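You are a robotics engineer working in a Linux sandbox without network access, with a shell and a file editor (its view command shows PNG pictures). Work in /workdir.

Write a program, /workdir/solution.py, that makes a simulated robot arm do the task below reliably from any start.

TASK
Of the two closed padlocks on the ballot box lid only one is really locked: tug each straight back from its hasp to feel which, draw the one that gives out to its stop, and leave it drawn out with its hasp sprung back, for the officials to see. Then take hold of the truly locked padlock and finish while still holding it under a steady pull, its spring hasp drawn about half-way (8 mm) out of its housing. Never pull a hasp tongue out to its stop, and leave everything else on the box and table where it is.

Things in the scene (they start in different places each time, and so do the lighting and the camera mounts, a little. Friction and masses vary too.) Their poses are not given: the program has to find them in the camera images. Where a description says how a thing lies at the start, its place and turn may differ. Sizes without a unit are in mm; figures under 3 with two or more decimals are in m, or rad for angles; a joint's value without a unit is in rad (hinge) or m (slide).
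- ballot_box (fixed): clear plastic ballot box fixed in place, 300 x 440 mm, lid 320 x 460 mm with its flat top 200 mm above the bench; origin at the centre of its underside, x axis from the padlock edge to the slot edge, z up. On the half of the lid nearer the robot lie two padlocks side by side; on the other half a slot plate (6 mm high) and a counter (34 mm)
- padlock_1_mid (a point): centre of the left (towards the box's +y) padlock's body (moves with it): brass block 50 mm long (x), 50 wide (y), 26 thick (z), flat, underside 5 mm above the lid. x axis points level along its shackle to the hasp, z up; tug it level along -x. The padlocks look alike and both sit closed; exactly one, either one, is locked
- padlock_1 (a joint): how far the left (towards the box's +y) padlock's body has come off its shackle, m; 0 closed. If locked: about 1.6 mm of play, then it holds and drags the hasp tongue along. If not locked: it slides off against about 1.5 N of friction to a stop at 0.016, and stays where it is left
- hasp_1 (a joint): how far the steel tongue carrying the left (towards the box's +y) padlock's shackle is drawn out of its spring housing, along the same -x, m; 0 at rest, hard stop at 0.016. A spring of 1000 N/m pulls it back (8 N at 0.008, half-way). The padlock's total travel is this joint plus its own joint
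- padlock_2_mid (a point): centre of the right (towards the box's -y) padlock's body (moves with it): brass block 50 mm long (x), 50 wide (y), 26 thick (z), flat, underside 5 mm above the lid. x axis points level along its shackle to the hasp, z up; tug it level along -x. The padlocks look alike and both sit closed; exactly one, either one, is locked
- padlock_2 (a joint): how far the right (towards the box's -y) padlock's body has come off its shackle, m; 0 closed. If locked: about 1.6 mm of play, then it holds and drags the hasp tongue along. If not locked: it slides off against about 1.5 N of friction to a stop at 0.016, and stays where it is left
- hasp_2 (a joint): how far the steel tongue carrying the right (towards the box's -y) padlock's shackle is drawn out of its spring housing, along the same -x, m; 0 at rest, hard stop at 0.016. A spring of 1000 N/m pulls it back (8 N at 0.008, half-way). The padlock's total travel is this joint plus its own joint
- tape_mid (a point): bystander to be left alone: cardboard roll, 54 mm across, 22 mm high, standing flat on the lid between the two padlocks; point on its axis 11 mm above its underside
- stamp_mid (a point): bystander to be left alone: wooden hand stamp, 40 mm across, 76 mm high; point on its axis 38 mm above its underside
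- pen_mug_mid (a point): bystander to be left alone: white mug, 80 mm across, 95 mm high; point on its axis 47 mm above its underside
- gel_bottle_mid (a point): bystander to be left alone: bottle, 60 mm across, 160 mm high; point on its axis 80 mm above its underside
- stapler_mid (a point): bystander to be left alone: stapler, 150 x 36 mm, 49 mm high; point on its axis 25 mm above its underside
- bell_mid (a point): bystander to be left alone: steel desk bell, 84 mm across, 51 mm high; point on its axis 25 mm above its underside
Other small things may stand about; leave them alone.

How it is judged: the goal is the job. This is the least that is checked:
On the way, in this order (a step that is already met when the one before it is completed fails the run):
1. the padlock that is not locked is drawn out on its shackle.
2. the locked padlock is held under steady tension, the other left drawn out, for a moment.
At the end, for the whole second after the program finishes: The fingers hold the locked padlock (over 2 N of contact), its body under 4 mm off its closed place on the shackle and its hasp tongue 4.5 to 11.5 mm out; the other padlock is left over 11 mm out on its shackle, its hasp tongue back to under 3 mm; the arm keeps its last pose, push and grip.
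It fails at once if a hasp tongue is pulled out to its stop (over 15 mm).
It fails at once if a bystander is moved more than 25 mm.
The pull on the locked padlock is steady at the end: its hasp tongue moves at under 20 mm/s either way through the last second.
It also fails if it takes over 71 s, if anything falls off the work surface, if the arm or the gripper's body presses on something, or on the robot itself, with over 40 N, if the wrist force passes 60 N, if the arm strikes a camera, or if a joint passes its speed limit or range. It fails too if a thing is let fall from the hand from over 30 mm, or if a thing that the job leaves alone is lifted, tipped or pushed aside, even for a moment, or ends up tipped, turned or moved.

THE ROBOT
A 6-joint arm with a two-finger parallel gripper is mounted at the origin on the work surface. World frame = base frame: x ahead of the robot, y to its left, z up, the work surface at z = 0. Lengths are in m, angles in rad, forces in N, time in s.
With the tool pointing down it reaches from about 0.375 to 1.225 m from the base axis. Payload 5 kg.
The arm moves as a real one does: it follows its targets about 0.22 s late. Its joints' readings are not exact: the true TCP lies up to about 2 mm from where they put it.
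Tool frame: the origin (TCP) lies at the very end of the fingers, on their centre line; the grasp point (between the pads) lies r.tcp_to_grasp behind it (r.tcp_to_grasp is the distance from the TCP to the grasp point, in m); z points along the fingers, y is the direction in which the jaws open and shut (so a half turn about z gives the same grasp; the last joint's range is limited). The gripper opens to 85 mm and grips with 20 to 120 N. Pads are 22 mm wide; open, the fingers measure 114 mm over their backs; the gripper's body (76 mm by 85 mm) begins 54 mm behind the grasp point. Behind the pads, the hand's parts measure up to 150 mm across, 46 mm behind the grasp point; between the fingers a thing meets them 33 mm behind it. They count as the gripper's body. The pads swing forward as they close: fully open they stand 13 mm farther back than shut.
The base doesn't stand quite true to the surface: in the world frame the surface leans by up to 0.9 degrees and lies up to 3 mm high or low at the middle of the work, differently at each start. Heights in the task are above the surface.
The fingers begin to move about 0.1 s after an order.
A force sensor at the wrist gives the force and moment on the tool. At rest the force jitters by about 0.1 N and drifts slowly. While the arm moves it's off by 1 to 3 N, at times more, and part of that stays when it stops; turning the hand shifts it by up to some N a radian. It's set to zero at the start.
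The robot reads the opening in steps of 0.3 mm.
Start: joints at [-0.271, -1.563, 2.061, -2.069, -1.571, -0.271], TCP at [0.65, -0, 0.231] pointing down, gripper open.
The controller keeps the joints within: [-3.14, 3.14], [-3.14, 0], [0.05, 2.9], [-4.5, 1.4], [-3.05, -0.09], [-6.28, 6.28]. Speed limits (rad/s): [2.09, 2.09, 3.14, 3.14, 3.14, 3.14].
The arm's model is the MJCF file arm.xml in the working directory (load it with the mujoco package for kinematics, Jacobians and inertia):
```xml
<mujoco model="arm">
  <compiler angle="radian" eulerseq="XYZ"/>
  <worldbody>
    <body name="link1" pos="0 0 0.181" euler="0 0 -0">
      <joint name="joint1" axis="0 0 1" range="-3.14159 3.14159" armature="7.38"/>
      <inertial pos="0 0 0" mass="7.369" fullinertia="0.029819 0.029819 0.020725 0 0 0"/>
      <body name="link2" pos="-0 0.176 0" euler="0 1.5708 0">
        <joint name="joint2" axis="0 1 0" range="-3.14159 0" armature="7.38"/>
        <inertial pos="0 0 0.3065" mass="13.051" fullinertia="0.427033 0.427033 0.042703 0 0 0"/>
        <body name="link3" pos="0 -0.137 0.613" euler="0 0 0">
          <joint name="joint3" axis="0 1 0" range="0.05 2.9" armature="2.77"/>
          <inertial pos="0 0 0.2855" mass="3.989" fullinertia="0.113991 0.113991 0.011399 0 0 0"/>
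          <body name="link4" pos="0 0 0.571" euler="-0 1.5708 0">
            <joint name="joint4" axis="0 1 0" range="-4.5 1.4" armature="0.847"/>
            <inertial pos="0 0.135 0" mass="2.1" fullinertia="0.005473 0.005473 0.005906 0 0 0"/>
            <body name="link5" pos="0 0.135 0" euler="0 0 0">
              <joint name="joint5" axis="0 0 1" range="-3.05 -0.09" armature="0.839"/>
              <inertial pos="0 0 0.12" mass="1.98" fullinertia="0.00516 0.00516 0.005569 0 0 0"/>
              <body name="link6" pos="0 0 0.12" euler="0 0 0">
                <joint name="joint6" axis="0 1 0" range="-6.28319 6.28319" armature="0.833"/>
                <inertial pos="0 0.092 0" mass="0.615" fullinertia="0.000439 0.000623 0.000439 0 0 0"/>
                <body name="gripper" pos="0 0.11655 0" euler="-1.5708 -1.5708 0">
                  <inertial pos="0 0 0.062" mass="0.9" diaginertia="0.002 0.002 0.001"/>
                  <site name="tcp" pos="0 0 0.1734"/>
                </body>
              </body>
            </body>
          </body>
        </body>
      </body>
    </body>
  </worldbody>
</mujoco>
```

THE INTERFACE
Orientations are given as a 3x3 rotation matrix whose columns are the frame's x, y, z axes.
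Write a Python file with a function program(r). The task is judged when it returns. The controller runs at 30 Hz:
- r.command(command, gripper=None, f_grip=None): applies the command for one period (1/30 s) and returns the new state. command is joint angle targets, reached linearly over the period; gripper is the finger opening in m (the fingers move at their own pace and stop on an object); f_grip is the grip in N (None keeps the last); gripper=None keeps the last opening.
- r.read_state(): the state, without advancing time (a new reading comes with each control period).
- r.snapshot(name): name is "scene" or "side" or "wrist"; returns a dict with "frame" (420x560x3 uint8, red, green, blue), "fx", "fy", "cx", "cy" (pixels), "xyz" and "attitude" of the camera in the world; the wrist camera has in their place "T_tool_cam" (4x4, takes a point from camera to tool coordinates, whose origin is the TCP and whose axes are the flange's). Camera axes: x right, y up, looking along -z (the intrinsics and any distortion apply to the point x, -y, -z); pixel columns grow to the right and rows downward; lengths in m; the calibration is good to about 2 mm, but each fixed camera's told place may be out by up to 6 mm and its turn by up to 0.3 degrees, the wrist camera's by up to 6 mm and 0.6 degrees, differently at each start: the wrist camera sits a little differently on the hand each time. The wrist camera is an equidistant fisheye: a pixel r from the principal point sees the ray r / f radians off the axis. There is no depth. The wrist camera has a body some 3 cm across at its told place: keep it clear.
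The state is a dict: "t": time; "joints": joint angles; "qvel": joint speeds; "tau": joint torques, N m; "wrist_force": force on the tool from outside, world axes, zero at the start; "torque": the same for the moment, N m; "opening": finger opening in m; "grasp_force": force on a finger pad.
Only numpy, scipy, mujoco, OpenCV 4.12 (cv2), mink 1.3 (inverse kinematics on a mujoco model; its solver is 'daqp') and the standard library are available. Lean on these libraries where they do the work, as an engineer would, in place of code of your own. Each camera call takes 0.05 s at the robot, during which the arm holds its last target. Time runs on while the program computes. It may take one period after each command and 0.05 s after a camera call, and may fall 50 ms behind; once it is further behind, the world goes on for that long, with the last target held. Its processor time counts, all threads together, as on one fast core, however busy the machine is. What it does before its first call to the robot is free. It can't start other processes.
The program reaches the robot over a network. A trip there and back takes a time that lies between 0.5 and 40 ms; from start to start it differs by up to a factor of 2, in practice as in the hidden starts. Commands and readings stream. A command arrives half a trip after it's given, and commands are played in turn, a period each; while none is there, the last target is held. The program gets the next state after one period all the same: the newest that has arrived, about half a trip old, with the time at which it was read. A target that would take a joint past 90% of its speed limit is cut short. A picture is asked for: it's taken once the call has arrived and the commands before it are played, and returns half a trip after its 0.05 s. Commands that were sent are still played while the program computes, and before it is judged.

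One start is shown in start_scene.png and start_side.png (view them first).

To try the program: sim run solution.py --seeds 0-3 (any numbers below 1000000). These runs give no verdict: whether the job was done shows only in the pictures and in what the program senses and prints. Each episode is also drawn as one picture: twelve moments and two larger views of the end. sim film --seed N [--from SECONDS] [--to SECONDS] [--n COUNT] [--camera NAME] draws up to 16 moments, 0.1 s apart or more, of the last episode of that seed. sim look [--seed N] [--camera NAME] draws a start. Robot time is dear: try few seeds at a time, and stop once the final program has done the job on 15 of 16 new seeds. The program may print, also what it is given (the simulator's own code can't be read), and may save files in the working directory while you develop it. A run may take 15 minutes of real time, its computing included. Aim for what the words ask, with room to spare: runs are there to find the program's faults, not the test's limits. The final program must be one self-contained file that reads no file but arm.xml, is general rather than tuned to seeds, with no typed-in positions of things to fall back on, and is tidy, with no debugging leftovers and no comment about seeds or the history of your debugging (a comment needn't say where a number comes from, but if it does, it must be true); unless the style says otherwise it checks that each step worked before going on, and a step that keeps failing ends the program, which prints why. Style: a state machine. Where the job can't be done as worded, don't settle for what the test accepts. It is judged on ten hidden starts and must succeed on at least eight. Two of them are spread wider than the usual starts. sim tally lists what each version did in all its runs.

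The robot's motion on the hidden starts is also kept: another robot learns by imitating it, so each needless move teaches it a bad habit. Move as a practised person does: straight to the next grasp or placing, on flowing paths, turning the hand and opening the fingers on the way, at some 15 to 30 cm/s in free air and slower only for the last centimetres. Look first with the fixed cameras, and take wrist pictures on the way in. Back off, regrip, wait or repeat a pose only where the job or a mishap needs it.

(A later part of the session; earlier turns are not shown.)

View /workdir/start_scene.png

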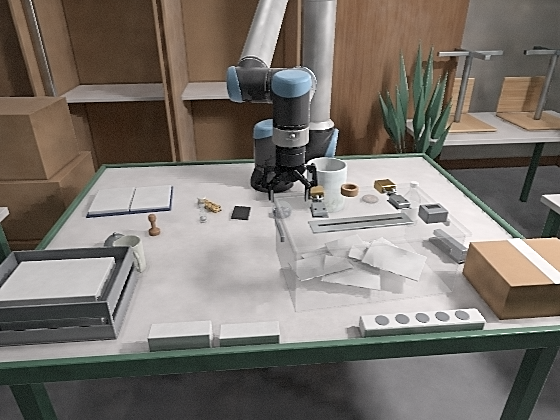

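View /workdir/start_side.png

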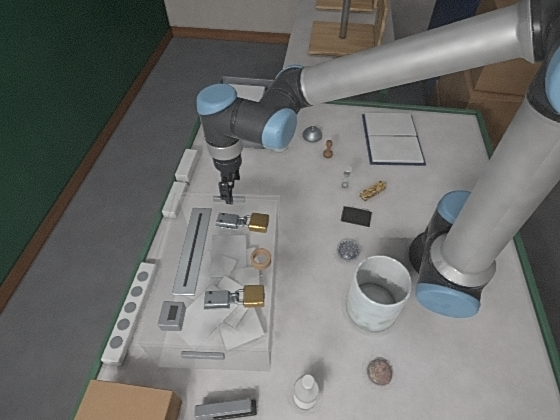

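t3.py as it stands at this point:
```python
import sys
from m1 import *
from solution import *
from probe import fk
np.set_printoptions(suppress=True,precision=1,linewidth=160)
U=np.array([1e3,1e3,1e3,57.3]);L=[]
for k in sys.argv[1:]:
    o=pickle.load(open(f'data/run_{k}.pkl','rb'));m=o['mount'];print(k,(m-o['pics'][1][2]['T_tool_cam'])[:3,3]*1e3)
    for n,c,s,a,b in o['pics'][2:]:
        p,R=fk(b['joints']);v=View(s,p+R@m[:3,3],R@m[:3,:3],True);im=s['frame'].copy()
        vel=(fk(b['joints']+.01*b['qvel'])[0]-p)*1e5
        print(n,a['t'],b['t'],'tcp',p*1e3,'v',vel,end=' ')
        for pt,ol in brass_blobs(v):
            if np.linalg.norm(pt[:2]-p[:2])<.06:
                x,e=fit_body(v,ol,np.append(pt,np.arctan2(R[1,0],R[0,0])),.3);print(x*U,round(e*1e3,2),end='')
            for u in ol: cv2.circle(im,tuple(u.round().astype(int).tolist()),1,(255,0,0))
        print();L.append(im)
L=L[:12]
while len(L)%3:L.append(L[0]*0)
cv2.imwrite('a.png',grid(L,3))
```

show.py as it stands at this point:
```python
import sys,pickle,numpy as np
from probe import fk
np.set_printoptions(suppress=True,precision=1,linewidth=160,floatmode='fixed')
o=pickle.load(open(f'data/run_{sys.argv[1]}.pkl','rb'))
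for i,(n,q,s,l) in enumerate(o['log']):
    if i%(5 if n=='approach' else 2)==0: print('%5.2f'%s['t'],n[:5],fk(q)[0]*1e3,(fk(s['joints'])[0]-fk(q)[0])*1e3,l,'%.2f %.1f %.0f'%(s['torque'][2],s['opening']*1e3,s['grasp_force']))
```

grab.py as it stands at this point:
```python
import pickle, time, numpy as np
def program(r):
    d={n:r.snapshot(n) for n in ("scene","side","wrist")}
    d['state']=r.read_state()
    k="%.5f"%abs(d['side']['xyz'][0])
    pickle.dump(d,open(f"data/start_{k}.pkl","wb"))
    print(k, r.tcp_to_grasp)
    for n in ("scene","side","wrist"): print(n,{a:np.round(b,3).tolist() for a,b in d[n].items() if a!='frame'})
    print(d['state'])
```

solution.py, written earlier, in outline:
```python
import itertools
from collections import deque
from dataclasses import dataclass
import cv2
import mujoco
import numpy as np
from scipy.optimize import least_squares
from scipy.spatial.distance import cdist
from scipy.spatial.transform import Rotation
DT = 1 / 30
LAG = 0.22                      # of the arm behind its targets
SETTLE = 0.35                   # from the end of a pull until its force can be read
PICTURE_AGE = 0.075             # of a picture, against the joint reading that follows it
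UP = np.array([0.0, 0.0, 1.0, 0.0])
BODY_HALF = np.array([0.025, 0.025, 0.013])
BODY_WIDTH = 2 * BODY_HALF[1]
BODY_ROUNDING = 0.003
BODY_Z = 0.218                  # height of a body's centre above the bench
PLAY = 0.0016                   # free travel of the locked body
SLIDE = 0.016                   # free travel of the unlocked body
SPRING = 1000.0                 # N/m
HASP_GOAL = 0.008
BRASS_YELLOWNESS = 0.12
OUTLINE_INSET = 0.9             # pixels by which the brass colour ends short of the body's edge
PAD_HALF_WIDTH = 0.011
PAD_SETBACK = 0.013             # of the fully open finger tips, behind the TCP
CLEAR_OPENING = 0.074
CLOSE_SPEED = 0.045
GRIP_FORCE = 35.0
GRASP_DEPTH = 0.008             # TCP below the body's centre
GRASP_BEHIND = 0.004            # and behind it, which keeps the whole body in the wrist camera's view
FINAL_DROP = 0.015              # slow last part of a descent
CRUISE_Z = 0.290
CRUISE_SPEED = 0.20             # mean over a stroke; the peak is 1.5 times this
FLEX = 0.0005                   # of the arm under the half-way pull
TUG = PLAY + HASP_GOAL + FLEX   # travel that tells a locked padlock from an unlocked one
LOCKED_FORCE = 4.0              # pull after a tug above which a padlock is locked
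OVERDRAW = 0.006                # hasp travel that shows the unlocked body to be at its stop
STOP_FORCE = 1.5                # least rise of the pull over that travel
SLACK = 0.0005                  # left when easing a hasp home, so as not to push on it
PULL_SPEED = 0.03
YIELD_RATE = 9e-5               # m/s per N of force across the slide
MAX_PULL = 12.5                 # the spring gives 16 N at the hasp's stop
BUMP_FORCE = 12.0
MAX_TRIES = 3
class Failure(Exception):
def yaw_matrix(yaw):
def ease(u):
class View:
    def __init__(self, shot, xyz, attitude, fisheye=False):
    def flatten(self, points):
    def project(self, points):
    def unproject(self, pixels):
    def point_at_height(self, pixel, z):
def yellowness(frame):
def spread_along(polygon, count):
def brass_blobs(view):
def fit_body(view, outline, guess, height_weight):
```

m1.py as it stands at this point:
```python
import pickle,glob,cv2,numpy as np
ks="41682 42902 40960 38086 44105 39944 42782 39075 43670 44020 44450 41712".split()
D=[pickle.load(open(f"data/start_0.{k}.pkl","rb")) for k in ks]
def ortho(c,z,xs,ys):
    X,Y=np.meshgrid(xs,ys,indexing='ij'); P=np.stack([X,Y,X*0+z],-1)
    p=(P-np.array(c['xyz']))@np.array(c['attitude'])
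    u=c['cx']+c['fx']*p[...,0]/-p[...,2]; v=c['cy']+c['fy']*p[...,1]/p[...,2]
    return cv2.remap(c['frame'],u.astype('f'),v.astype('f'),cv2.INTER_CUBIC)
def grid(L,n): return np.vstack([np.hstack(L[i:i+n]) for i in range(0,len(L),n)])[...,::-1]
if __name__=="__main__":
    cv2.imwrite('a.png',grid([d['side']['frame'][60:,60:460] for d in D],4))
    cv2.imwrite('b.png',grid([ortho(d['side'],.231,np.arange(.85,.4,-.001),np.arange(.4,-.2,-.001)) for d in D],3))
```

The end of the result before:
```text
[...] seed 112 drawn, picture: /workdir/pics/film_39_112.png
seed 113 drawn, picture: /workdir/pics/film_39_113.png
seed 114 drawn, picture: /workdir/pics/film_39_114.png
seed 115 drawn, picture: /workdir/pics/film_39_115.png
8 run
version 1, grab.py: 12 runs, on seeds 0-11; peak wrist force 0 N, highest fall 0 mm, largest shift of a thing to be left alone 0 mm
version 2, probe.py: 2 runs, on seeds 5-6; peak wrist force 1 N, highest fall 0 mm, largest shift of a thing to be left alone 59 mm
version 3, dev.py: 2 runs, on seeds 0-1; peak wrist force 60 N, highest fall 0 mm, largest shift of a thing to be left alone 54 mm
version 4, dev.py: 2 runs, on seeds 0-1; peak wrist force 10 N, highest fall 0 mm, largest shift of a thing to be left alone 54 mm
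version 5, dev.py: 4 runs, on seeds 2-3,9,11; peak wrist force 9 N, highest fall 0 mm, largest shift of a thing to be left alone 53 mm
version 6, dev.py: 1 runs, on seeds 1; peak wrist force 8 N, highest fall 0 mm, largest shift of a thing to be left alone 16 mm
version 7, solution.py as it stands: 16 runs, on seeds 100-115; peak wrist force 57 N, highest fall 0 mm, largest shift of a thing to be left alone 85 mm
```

```bash
cd /workdir; sim film --seed 6 --camera side --n 12; sim film --seed 112 --camera wrist --n 16; python -c "
import cv2,numpy as np,glob
L=[]
for f in sorted(glob.glob('pics/film_3[19]_1*')):
    a=cv2.imread(f);x,y=a[:225,:300],a[450:675,900:];L.append(cv2.resize(np.hstack([x,y,cv2.convertScaleAbs(cv2.absdiff(x,y),alpha=3)])[70:190],None,fx=1,fy=1))
cv2.imwrite('a.png',np.hstack([np.vstack(L[:8]),np.vstack(L[8:])]))"
```

View /workdir/a.png

```text
picture: /workdir/pics/part_0_6.png
picture: /workdir/pics/part_1_112.png
```

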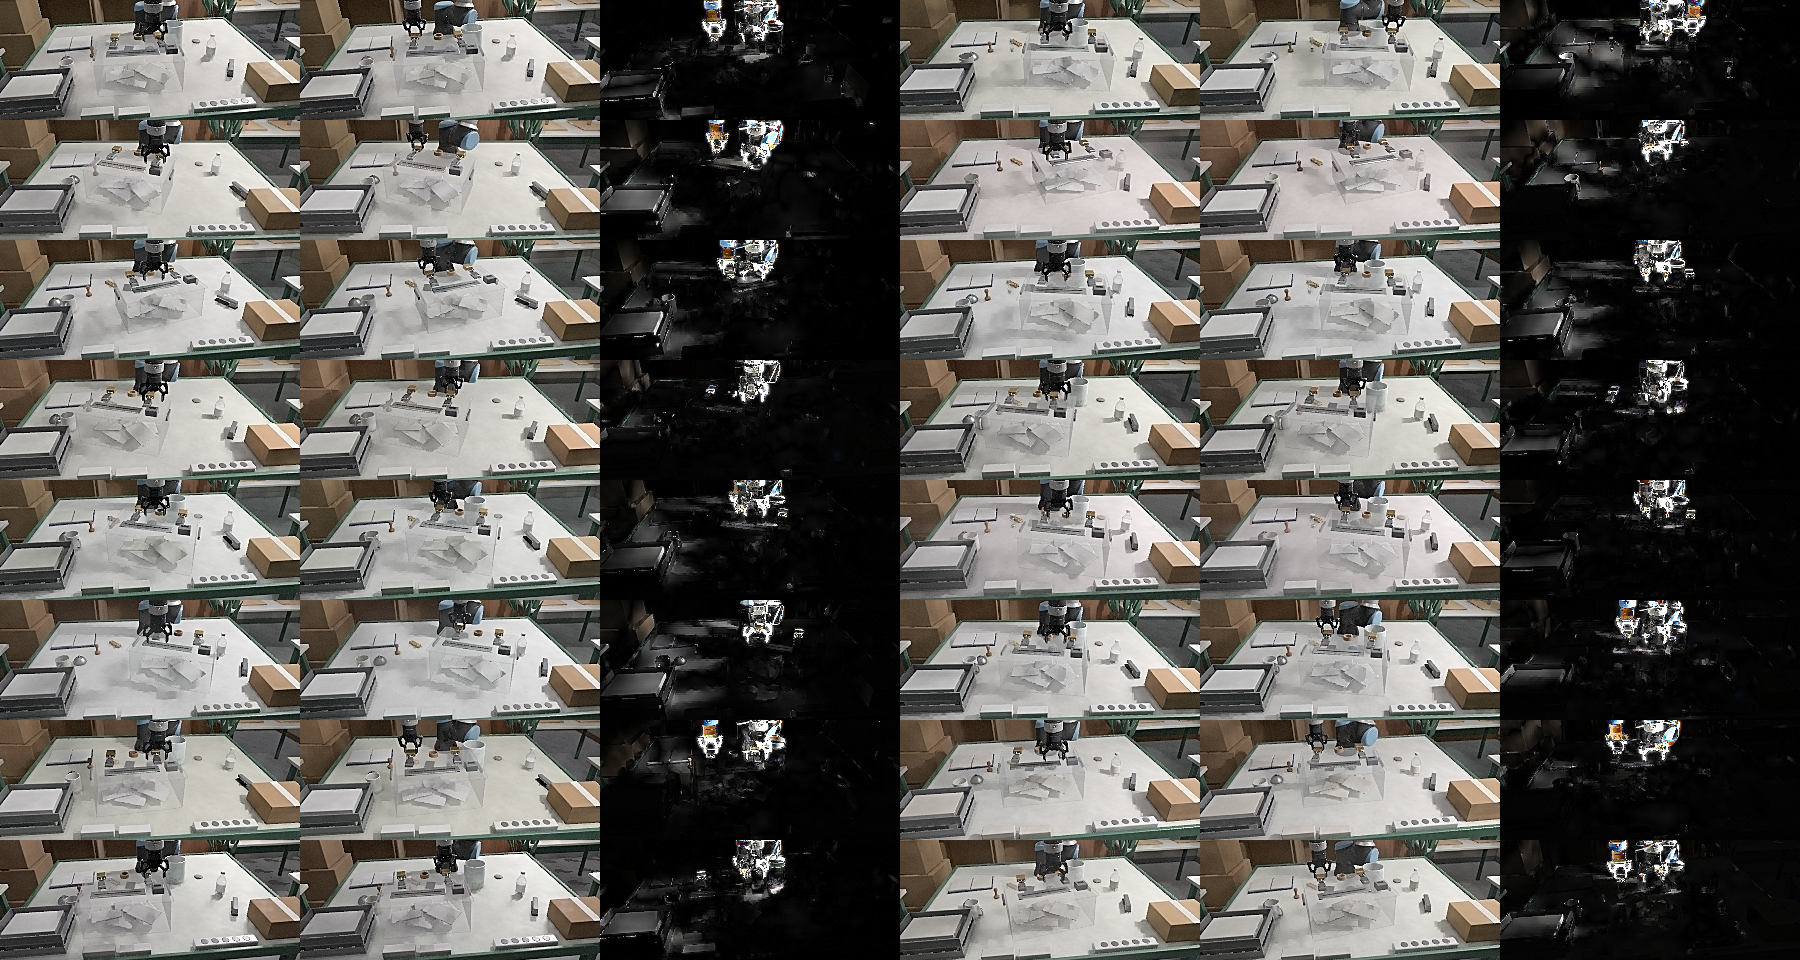

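View /workdir/pics/part_0_6.png

View /workdir/pics/part_1_112.png

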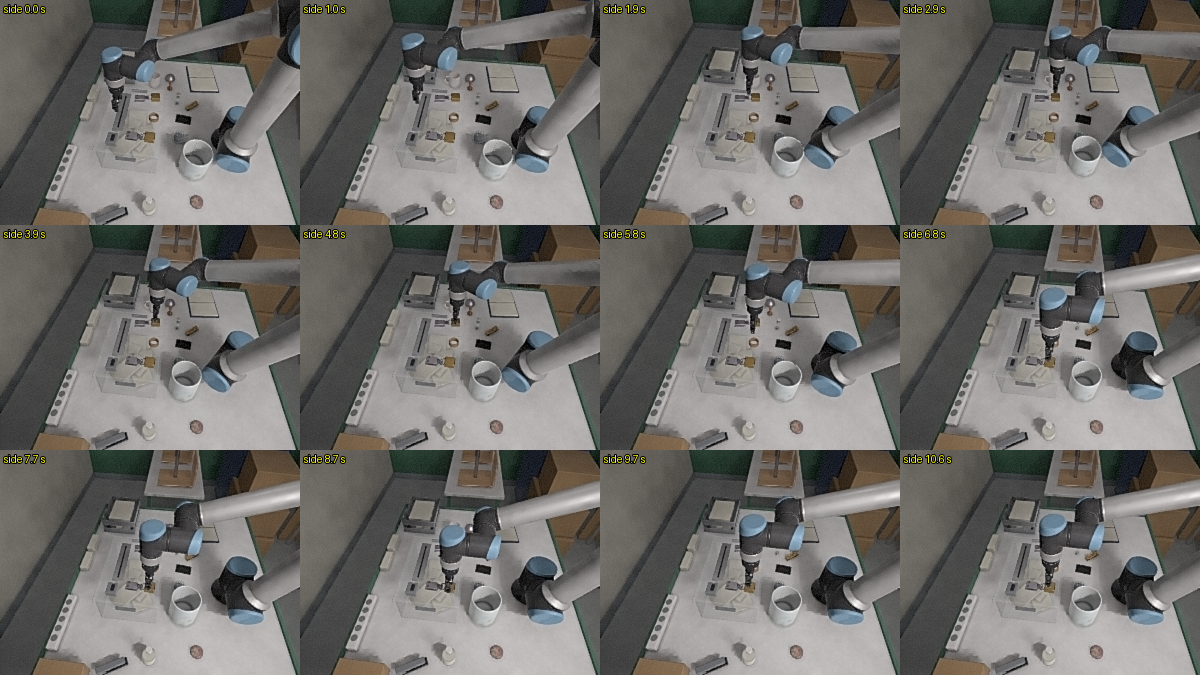

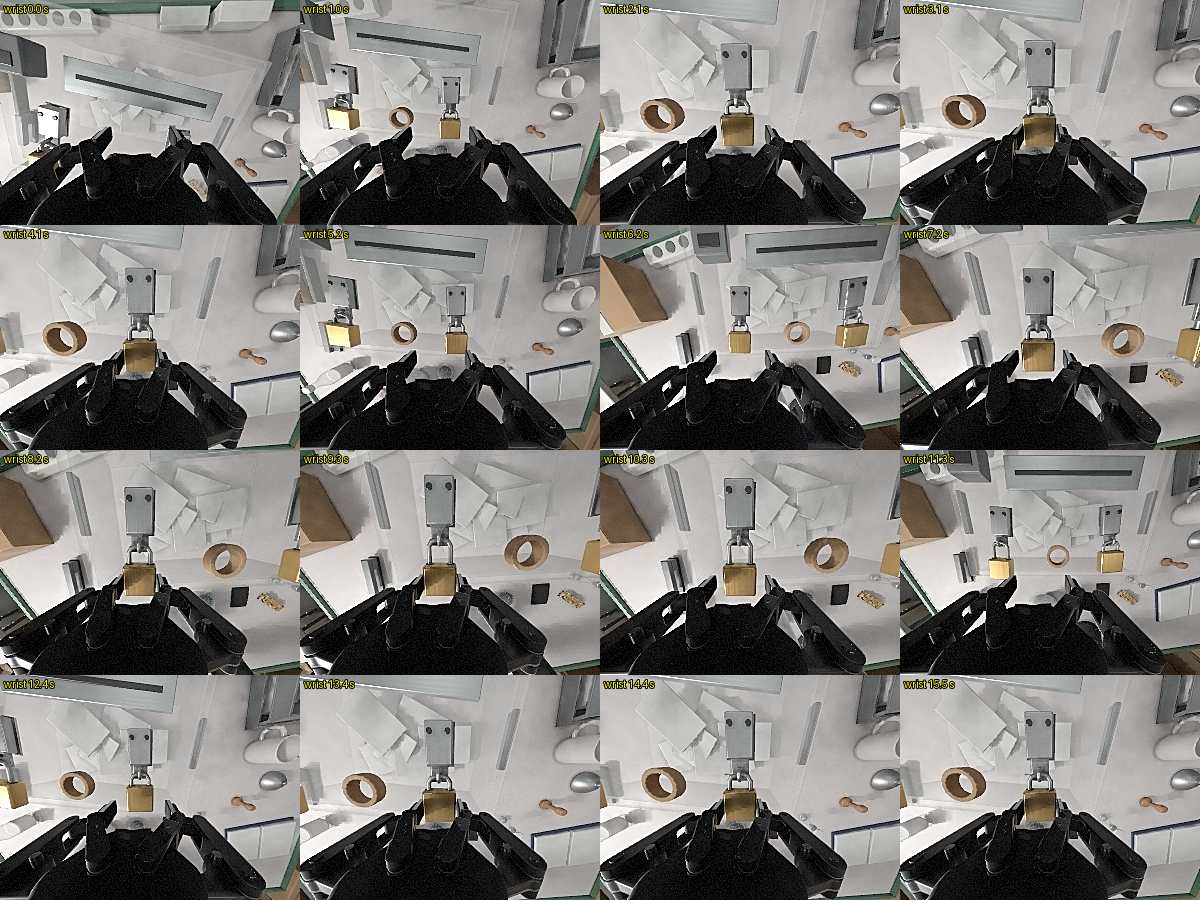

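```bash
cd /workdir; cat solution.py devtail.py > dev.py; sim run dev.py --seeds 112 | tee o.txt; k=$(grep key o.txt | awk '{print $2}'); python t3.py $k; python show.py $k | grep -E "grip|tug" | awk '$(NF-1)<56' | head -50; sim run grab.py --seeds 100-115 | grep -E "^    0\.[0-9]+ 0.0187" | awk '{printf "%s ", substr($1,3)}'
```

View /workdir/a.png

```text
seed 112: ran (16.04 s)
  peaks (forces smoothed over 0.04 s; joint_speed as a share of its limit): {'wrist_N': 56.81, 'joint_speed': 0.27}
  printed:
    right padlock holds (7.5 N)
    left padlock gives (1.5 N)
    left padlock left 15.3 mm out
    right padlock holds (7.4 N)
    holding the right padlock at 7.4 N
    done at 14.1667
    key 0.39567
seed 112 drawn, picture: /workdir/pics/film_40_112.png
1 run
0.39567 [ 5.2  2.  -7.2]
approach 1.125 1.1917 tcp [518.6 -57.2 287.2] v [-93.7 -35.3 -41.8] [508.9 -62.9 216.1  -8.2] 0.78
approach 1.925 2.0 tcp [511.6 -59.8 217.1] v [  0.2   0.9 -46.8] [517.2 -60.4 219.   -6.7] 0.56
approach 6.0667 6.1333 tcp [568.5 180.1 287.2] v [ 16.   80.4 -40.7] [573.1 196.3 215.9 -16.7] 0.3
approach 6.8667 6.9333 tcp [567.9 191.5 217.5] v [ -0.4   0.5 -46.4] [571.9 188.2 217.4 -16. ] 0.51
leave_out 10.2 10.2667 tcp [552.9 197.6 211.8] v [ 0.4 -0.1 -0.3] [557.1 193.  221.5 -16.4] 0.56
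approach 12.6333 12.7 tcp [513.2 -60.  219.5] v [ -0.2   0.3 -47.7] [516.8 -60.4 219.5  -6.9] 0.55
end 14.6667 14.7333 tcp [504.  -55.5 214.1] v [-0.1 -0.1  0.1] [507.6 -59.3 222.4  -7.5] 0.69
 2.57 grip [513.2 -60.0 212.3] [-0.1  0.5 -0.0] [-1.7  4.0  2.5] 0.11 55.4 9
 2.63 tug [513.0 -59.9 212.3] [0.1 1.1 0.1] [-6.8 15.7 10.9] 0.31 52.4 17
 2.70 tug [512.3 -59.7 212.4] [1.0 1.5 0.2] [-13.7  30.4  22.4] 0.48 49.7 24
 2.77 tug [510.9 -59.3 212.6] [2.3 1.4 0.2] [-19.3  41.3  31.4] 0.27 49.4 31
 2.83 tug [509.2 -58.8 212.8] [3.8 1.0 0.2] [-18.0  43.2  31.9] 0.21 49.4 32
 2.90 tug [507.4 -58.4 212.9] [5.3 0.7 0.2] [-8.8 40.3 24.9] 0.15 49.4 33
 2.97 tug [505.6 -57.9 213.0] [5.8 0.5 0.2] [-0.7 38.5 18.2] 0.10 49.4 33
 3.03 tug [504.3 -57.6 213.1] [5.8 0.4 0.1] [ 1.6 36.4 15.2] 0.06 49.4 34
 3.10 tug [503.4 -57.3 213.2] [5.1 0.4 0.1] [ 2.1 34.2 13.5] 0.02 49.1 34
 3.17 tug [503.3 -57.1 213.2] [3.8 0.5 0.1] [ 3.4 32.1 11.2] -0.07 49.1 35
 3.23 tug [503.3 -56.9 213.3] [2.6 0.5 0.1] [ 4.7 30.4  8.9] -0.11 49.1 35
 3.30 tug [503.4 -56.7 213.3] [1.8 0.6 0.1] [ 5.5 28.7  7.0] -0.16 49.1 35
 3.37 tug [503.4 -56.6 213.3] [1.3 0.6 0.1] [ 6.4 26.8  5.6] -0.19 49.1 35
 3.43 tug [503.4 -56.5 213.4] [0.9 0.6 0.2] [ 7.0 24.9  4.7] -0.25 49.1 35
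 3.50 tug [503.4 -56.3 213.4] [0.7 0.6 0.2] [ 7.3 23.2  3.8] -0.25 49.1 36
 7.50 grip [567.7 189.3 211.1] [0.2 0.7 0.3] [-1.8  3.8  2.1] 0.13 55.4 9
 7.57 tug [567.7 189.4 211.1] [0.5 1.3 0.7] [-6.4 14.5  7.5] 0.20 52.4 15
 7.63 tug [566.9 189.8 211.2] [1.4 1.7 1.1] [-11.5  27.1  12.7] 0.31 49.4 22
 7.70 tug [565.6 190.3 211.3] [2.7 1.4 1.2] [-14.5  36.0  15.6] 0.13 49.4 34
 7.77 tug [564.0 191.0 211.4] [4.1 0.8 1.2] [-12.5  37.6  14.7] 0.13 49.1 34
 7.83 tug [562.3 191.8 211.4] [5.5 0.2 1.3] [-5.6 36.2 10.2] 0.16 49.1 35
 7.90 tug [560.6 192.4 211.4] [ 6.1 -0.1  1.2] [ 0.1 36.2  6.3] 0.13 49.1 35
 7.97 tug [559.3 193.0 211.5] [ 6.0 -0.2  1.2] [ 1.6 35.1  4.8] 0.11 49.1 35
 8.03 tug [558.6 193.5 211.5] [ 5.3 -0.1  1.2] [ 1.6 33.5  4.6] 0.09 49.1 35
 8.10 tug [558.5 193.7 211.5] [4.0 0.1 1.2] [ 1.5 32.1  4.3] 0.06 49.1 35
 8.17 tug [558.5 193.8 211.5] [2.9 0.4 1.1] [ 1.4 30.2  4.1] 0.01 49.1 35
 8.23 tug [558.6 194.0 211.5] [2.0 0.6 1.1] [ 1.3 28.3  4.0] -0.03 49.1 35
 8.30 tug [558.6 194.1 211.5] [1.5 0.6 1.1] [ 1.2 26.7  3.9] -0.07 49.1 36
 8.37 tug [558.7 194.3 211.5] [1.2 0.7 1.1] [ 1.4 25.1  4.0] -0.11 49.1 36
 8.43 tug [558.7 194.4 211.6] [1.1 0.7 1.0] [ 1.5 23.6  4.2] -0.15 49.1 36
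13.30 grip [512.9 -59.9 212.6] [0.3 0.7 0.3] [-1.3  7.9  5.7] 0.17 53.9 13
13.37 tug [512.5 -59.8 212.7] [0.8 1.2 0.4] [-6.5 22.1 16.5] 0.36 50.9 20
13.43 tug [511.4 -59.5 212.8] [1.9 1.5 0.5] [-13.5  36.6  27.7] 0.27 49.4 30
13.50 tug [509.8 -59.0 213.0] [3.4 1.1 0.4] [-15.6  42.8  32.4] 0.24 49.4 31
13.57 tug [508.0 -58.6 213.1] [4.9 0.8 0.5] [-10.1  41.2  28.5] 0.21 49.4 33
13.63 tug [506.2 -58.1 213.3] [5.8 0.5 0.4] [-2.2 39.8 22.2] 0.18 49.4 33
13.70 tug [504.7 -57.7 213.4] [6.0 0.4 0.3] [ 1.4 37.9 18.4] 0.14 49.4 33
13.77 tug [503.7 -57.4 213.5] [5.5 0.3 0.3] [ 1.6 35.8 16.7] 0.08 49.1 34
13.83 tug [503.3 -57.2 213.5] [4.4 0.4 0.3] [ 2.5 33.8 14.7] 0.03 49.1 34
13.90 tug [503.3 -57.0 213.6] [3.1 0.5 0.3] [ 3.9 31.6 12.6] -0.03 49.1 34
13.97 tug [503.4 -56.8 213.7] [2.2 0.5 0.3] [ 5.2 29.7 10.7] -0.07 49.1 35
14.03 tug [503.4 -56.7 213.7] [1.6 0.5 0.3] [ 6.0 27.7  9.0] -0.12 49.1 35
14.10 tug [503.4 -56.5 213.7] [1.2 0.6 0.3] [ 6.7 25.7  7.8] -0.15 49.1 35
14.17 tug [503.4 -56.4 213.8] [0.9 0.5 0.3] [ 7.2 24.0  6.8] -0.19 49.1 35
43026 41665 42646 39812 42964 41318 38920 43289 40765 41681 38636 40449 39567 41295 40851 43002
```

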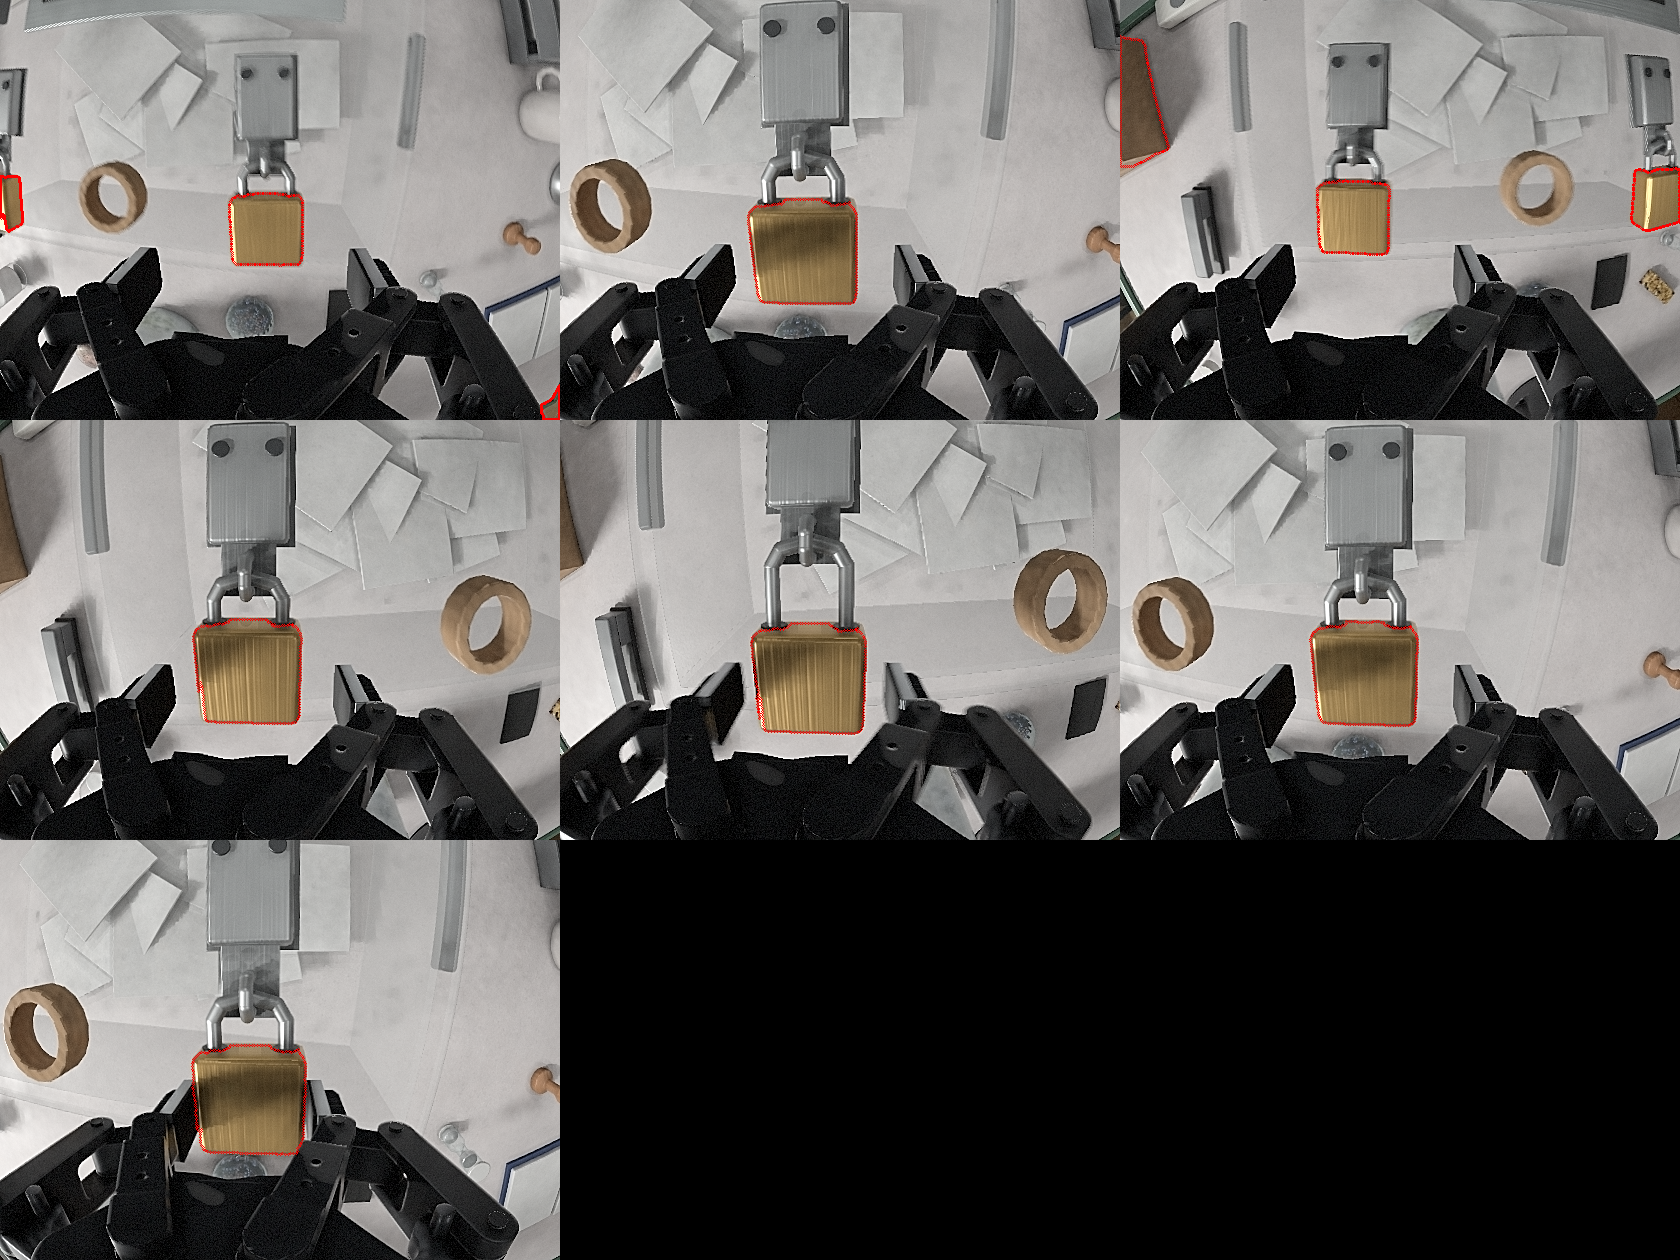

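```bash
cd /workdir; sed -i 's/44450 41712"/44450 41712 43026 41665 42646 39812 42964 41318 38920 43289 40765 41681 38636 40449 39567 41295 40851 43002"/' m1.py; cat > t5.py <<'E'
from m1 import *
from solution import *
L=[]
for d in D[12:]:
    m=wrist_mount([d['wrist']],.0855);print(((m-d['wrist']['T_tool_cam'])[:3,3]*1e3).round(1))
    w=View(d['wrist'],m[:3,3],m[:3,:3],True);im=cv2.resize(w.frame,None,fx=2,fy=2)
    for s in(-1,1): cv2.polylines(im,[(w.project(np.array([[.011,s*.05,-.013],[.011,s*.0427,-.013],[-.011,s*.0427,-.013],[-.011,s*.0427,-.04]]))*2+.5).round().astype('i')],False,(255,0,0))
    L.append(im[440:680,220:780])
cv2.imwrite('a.png',grid(L[1:],3))
cv2.imwrite('b.png',grid([cv2.resize(d['side']['frame'][200:360,320:500],None,fx=1.5,fy=1.5) for d in D],7))
E
python t5.py
```

View /workdir/a.png

View /workdir/b.png

```text
[5.2 1.6 1.2]
[3.2 0.4 3.2]
[-1.6  2.  -4.4]
[ 2.4 -1.6  0.4]
[4.  2.4 2.4]
[ 0. -4.  2.]
[-0.4  0.   3.6]
[ 4.   2.  -6.8]
[ 4.8  1.6 -2.4]
[-1.6 -4.4  1.6]
[4.8 0.8 4.4]
[2.8 0.  1.6]
[ 5.2  2.  -7.2]
[-4.   0.4  0.8]
[ 3.6  1.2 -2.4]
[-2.4  1.2 -4.8]
```

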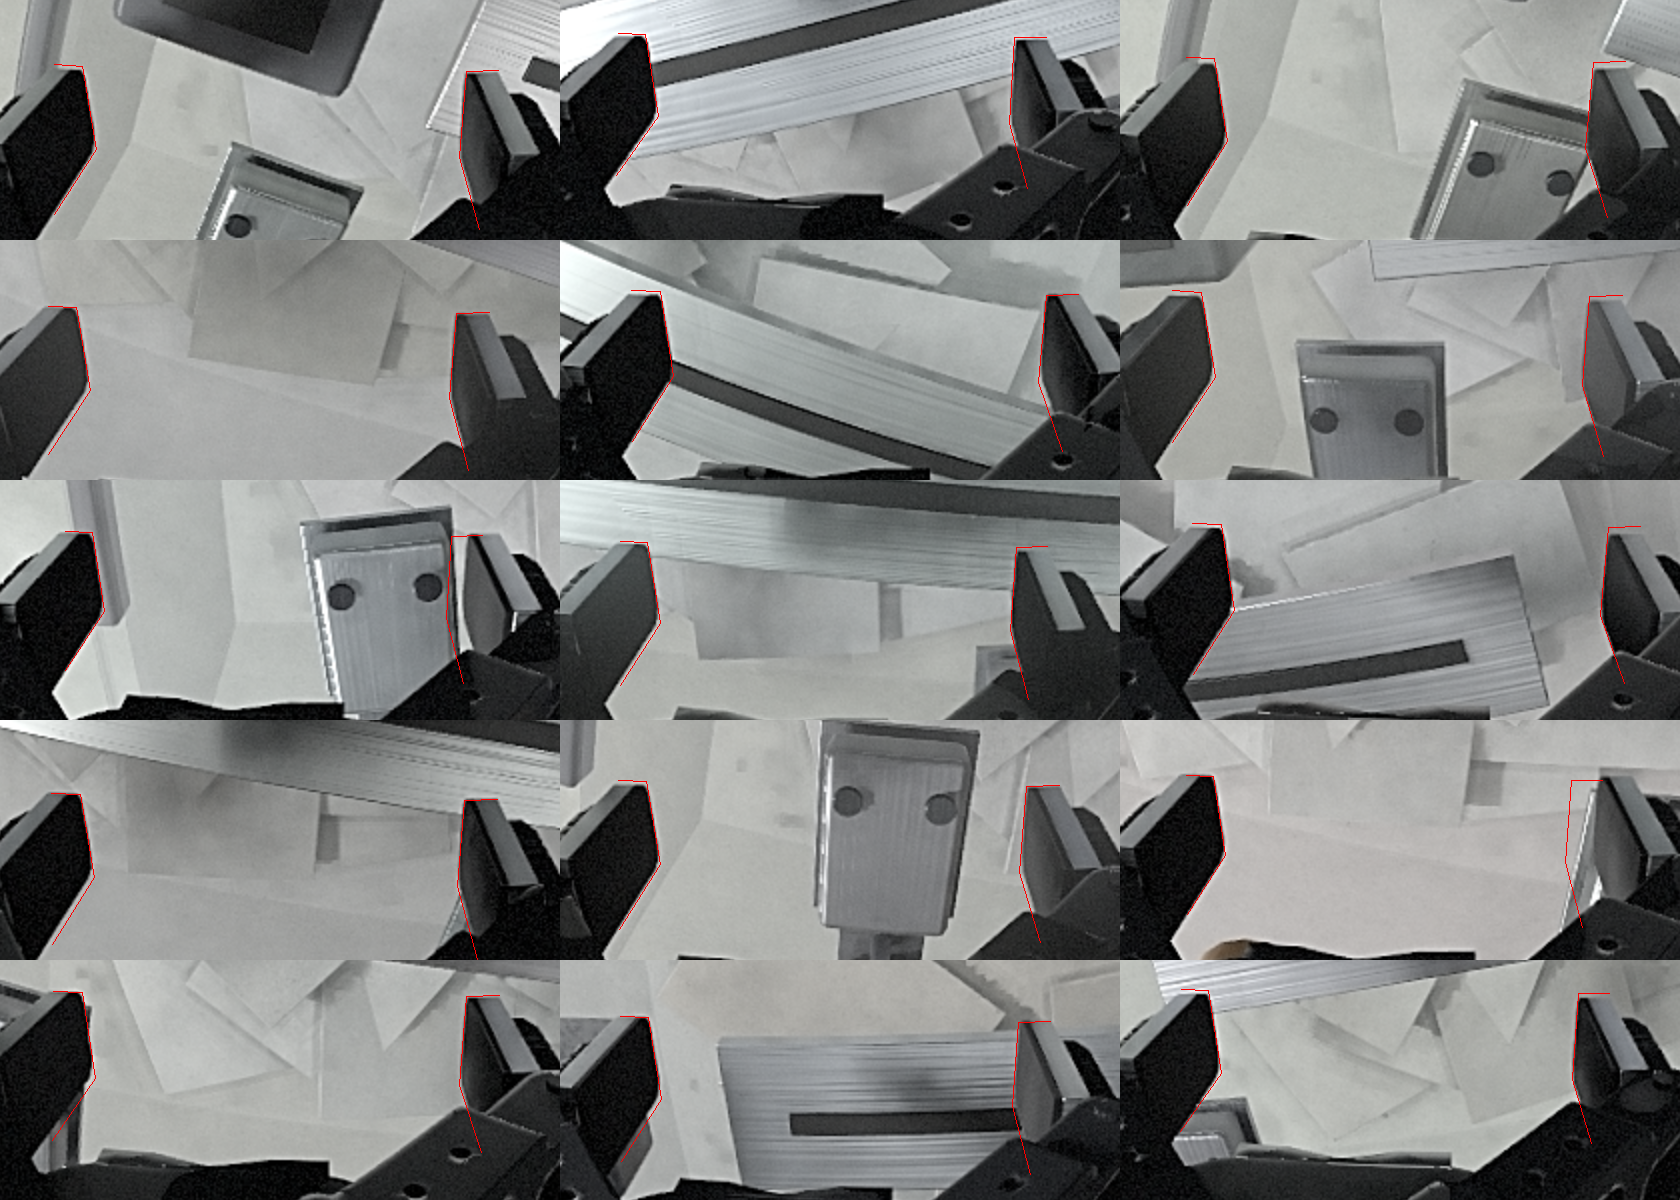

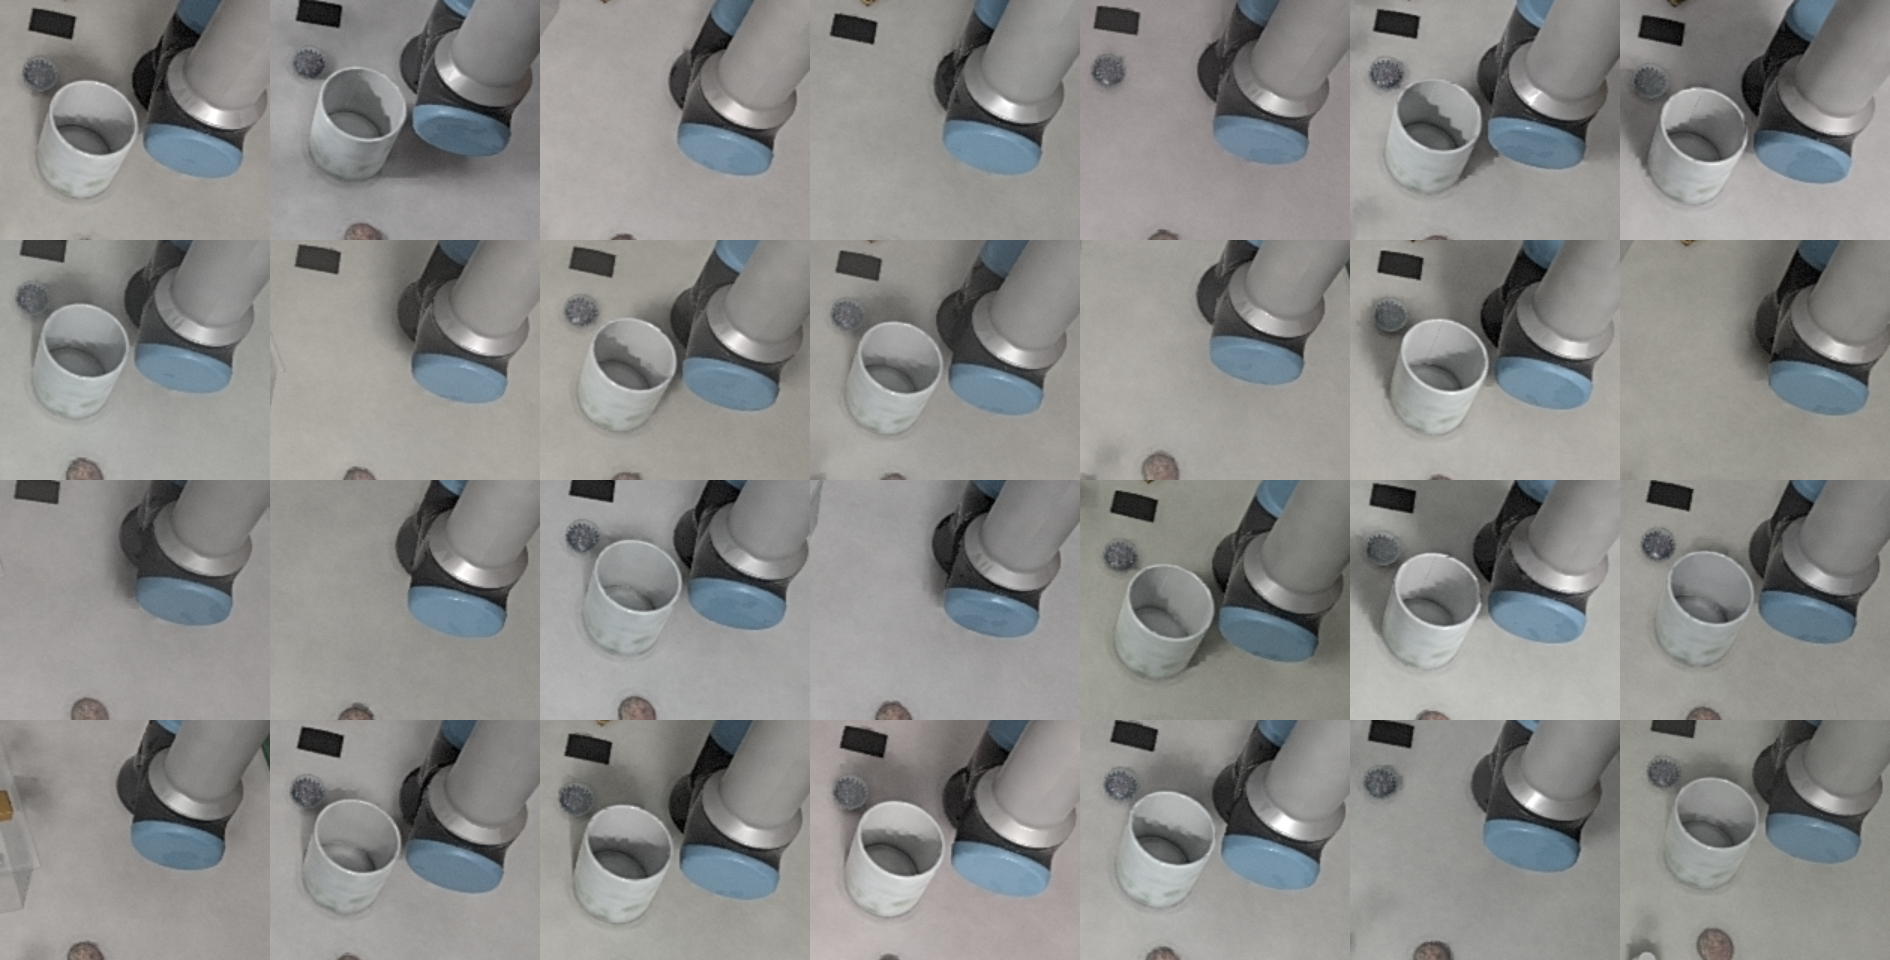

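```bash
cd /workdir; cat > t6.py <<'E'
from m1 import *
from solution import *
seeds=list(range(12))+list(range(100,116))
for sd,d in zip(seeds,D):
    v=View(d['side'],d['side']['xyz'],d['side']['attitude']);P=find_padlocks(v)
    q=-.271;R=yaw_matrix(q)
    X,Y=np.meshgrid(np.linspace(.105,.175,30),np.linspace(.17,.28,45));pts=np.stack([X,Y,X*0+.15],-1)@R.T
    g=cv2.GaussianBlur(cv2.cvtColor(v.frame,cv2.COLOR_RGB2GRAY).astype('f'),(0,0),1);e=abs(g-cv2.medianBlur(g.astype('u1'),9))/g
    c=np.percentile(cv2.remap(e,v.project(pts).astype('f'),None,1),97)
    out=[]
    for p in P:
        n=R[:,1];b=np.array([np.cos(p[3]),np.sin(p[3]),0]);dd=.174-min(n@p[:3],n@(p[:3]-.022*b))
        eff=[np.cos(p[3]+a-q-np.pi/2) for a in(np.pi/4,3*np.pi/4,0)]
        out.append("(%4.0f %4.0f yaw %3.0f) d %4.0f"%(p[0]*1e3,p[1]*1e3,p[3]*57.3,dd*1e3)+(" lean A %2.0f B %2.0f pitch %2.0f"%tuple(np.degrees(np.arcsin(np.clip(dd/.28/np.array(eff),-1,1)))) if dd>0 else ""))
    print(sd,"%.3f"%c,*out)
E
python t6.py | sort -k2 -n; sim film --seed 112 --camera side --from 3.3 --to 3.4 --n 1
```

```text
105 0.011 ( 419   30 yaw -16) d   33 lean A 10 B 10 pitch -90 ( 505  256 yaw -21) d -208
2 0.011 ( 433  -85 yaw -31) d  140 lean A 90 B 35 pitch -90 ( 540  141 yaw -32) d -107
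3 0.011 ( 434 -162 yaw -13) d  214 lean A 90 B 90 pitch 90 ( 495   97 yaw -19) d  -52
8 0.011 ( 517  -61 yaw  16) d  106 lean A 23 B 90 pitch 46 ( 441  172 yaw  18) d  -98
103 0.012 ( 426 -218 yaw -19) d  270 lean A 90 B 90 pitch -90 ( 510    8 yaw -16) d   30 lean A  9 B  9 pitch -90
11 0.012 ( 446   -8 yaw -28) d   62 lean A 24 B 15 pitch -90 ( 569  228 yaw -35) d -198
4 0.012 ( 520  -32 yaw  17) d   78 lean A 16 B 90 pitch 31 ( 446  207 yaw  12) d -135
102 0.015 ( 505 -126 yaw  15) d  171 lean A 39 B 90 pitch 90 ( 437  115 yaw  17) d  -42
101 0.017 ( 407 -219 yaw -18) d  276 lean A 90 B 90 pitch -90 ( 497   43 yaw -21) d    0 lean A  0 B  0 pitch -0
7 0.104 ( 516   58 yaw  -9) d  -17 ( 539  306 yaw  -0) d -259
10 0.107 ( 505 -111 yaw -17) d  146 lean A 49 B 46 pitch -90 ( 561   97 yaw  -7) d  -66
9 0.110 ( 558 -120 yaw  -9) d  142 lean A 41 B 55 pitch 90 ( 567  123 yaw   5) d  -88
104 0.125 ( 491  -73 yaw -19) d  113 lean A 38 B 32 pitch -90 ( 572  165 yaw -20) d -138
1 0.165 ( 526   10 yaw   3) d   30 lean A  7 B 14 pitch 20 ( 514  272 yaw   1) d -220
100 0.168 ( 512 -201 yaw  -7) d  234 lean A 90 B 90 pitch 90 ( 519   46 yaw   2) d   -3
0 0.176 ( 522 -109 yaw  15) d  151 lean A 34 B 90 pitch 90 ( 481  142 yaw  17) d  -80
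6 0.181 ( 460 -108 yaw   8) d  164 lean A 39 B 90 pitch 90 ( 465  167 yaw  -5) d -108
5 0.234 ( 504   -3 yaw -23) d   42 lean A 14 B 11 pitch -90 ( 578  219 yaw -24) d -192
picture: /workdir/pics/part_2_112.png
Traceback (most recent call last):
  File "/workdir/t6.py", line 11, in <module>
    for p in P:
             ^
TypeError: 'NoneType' object is not iterable
```

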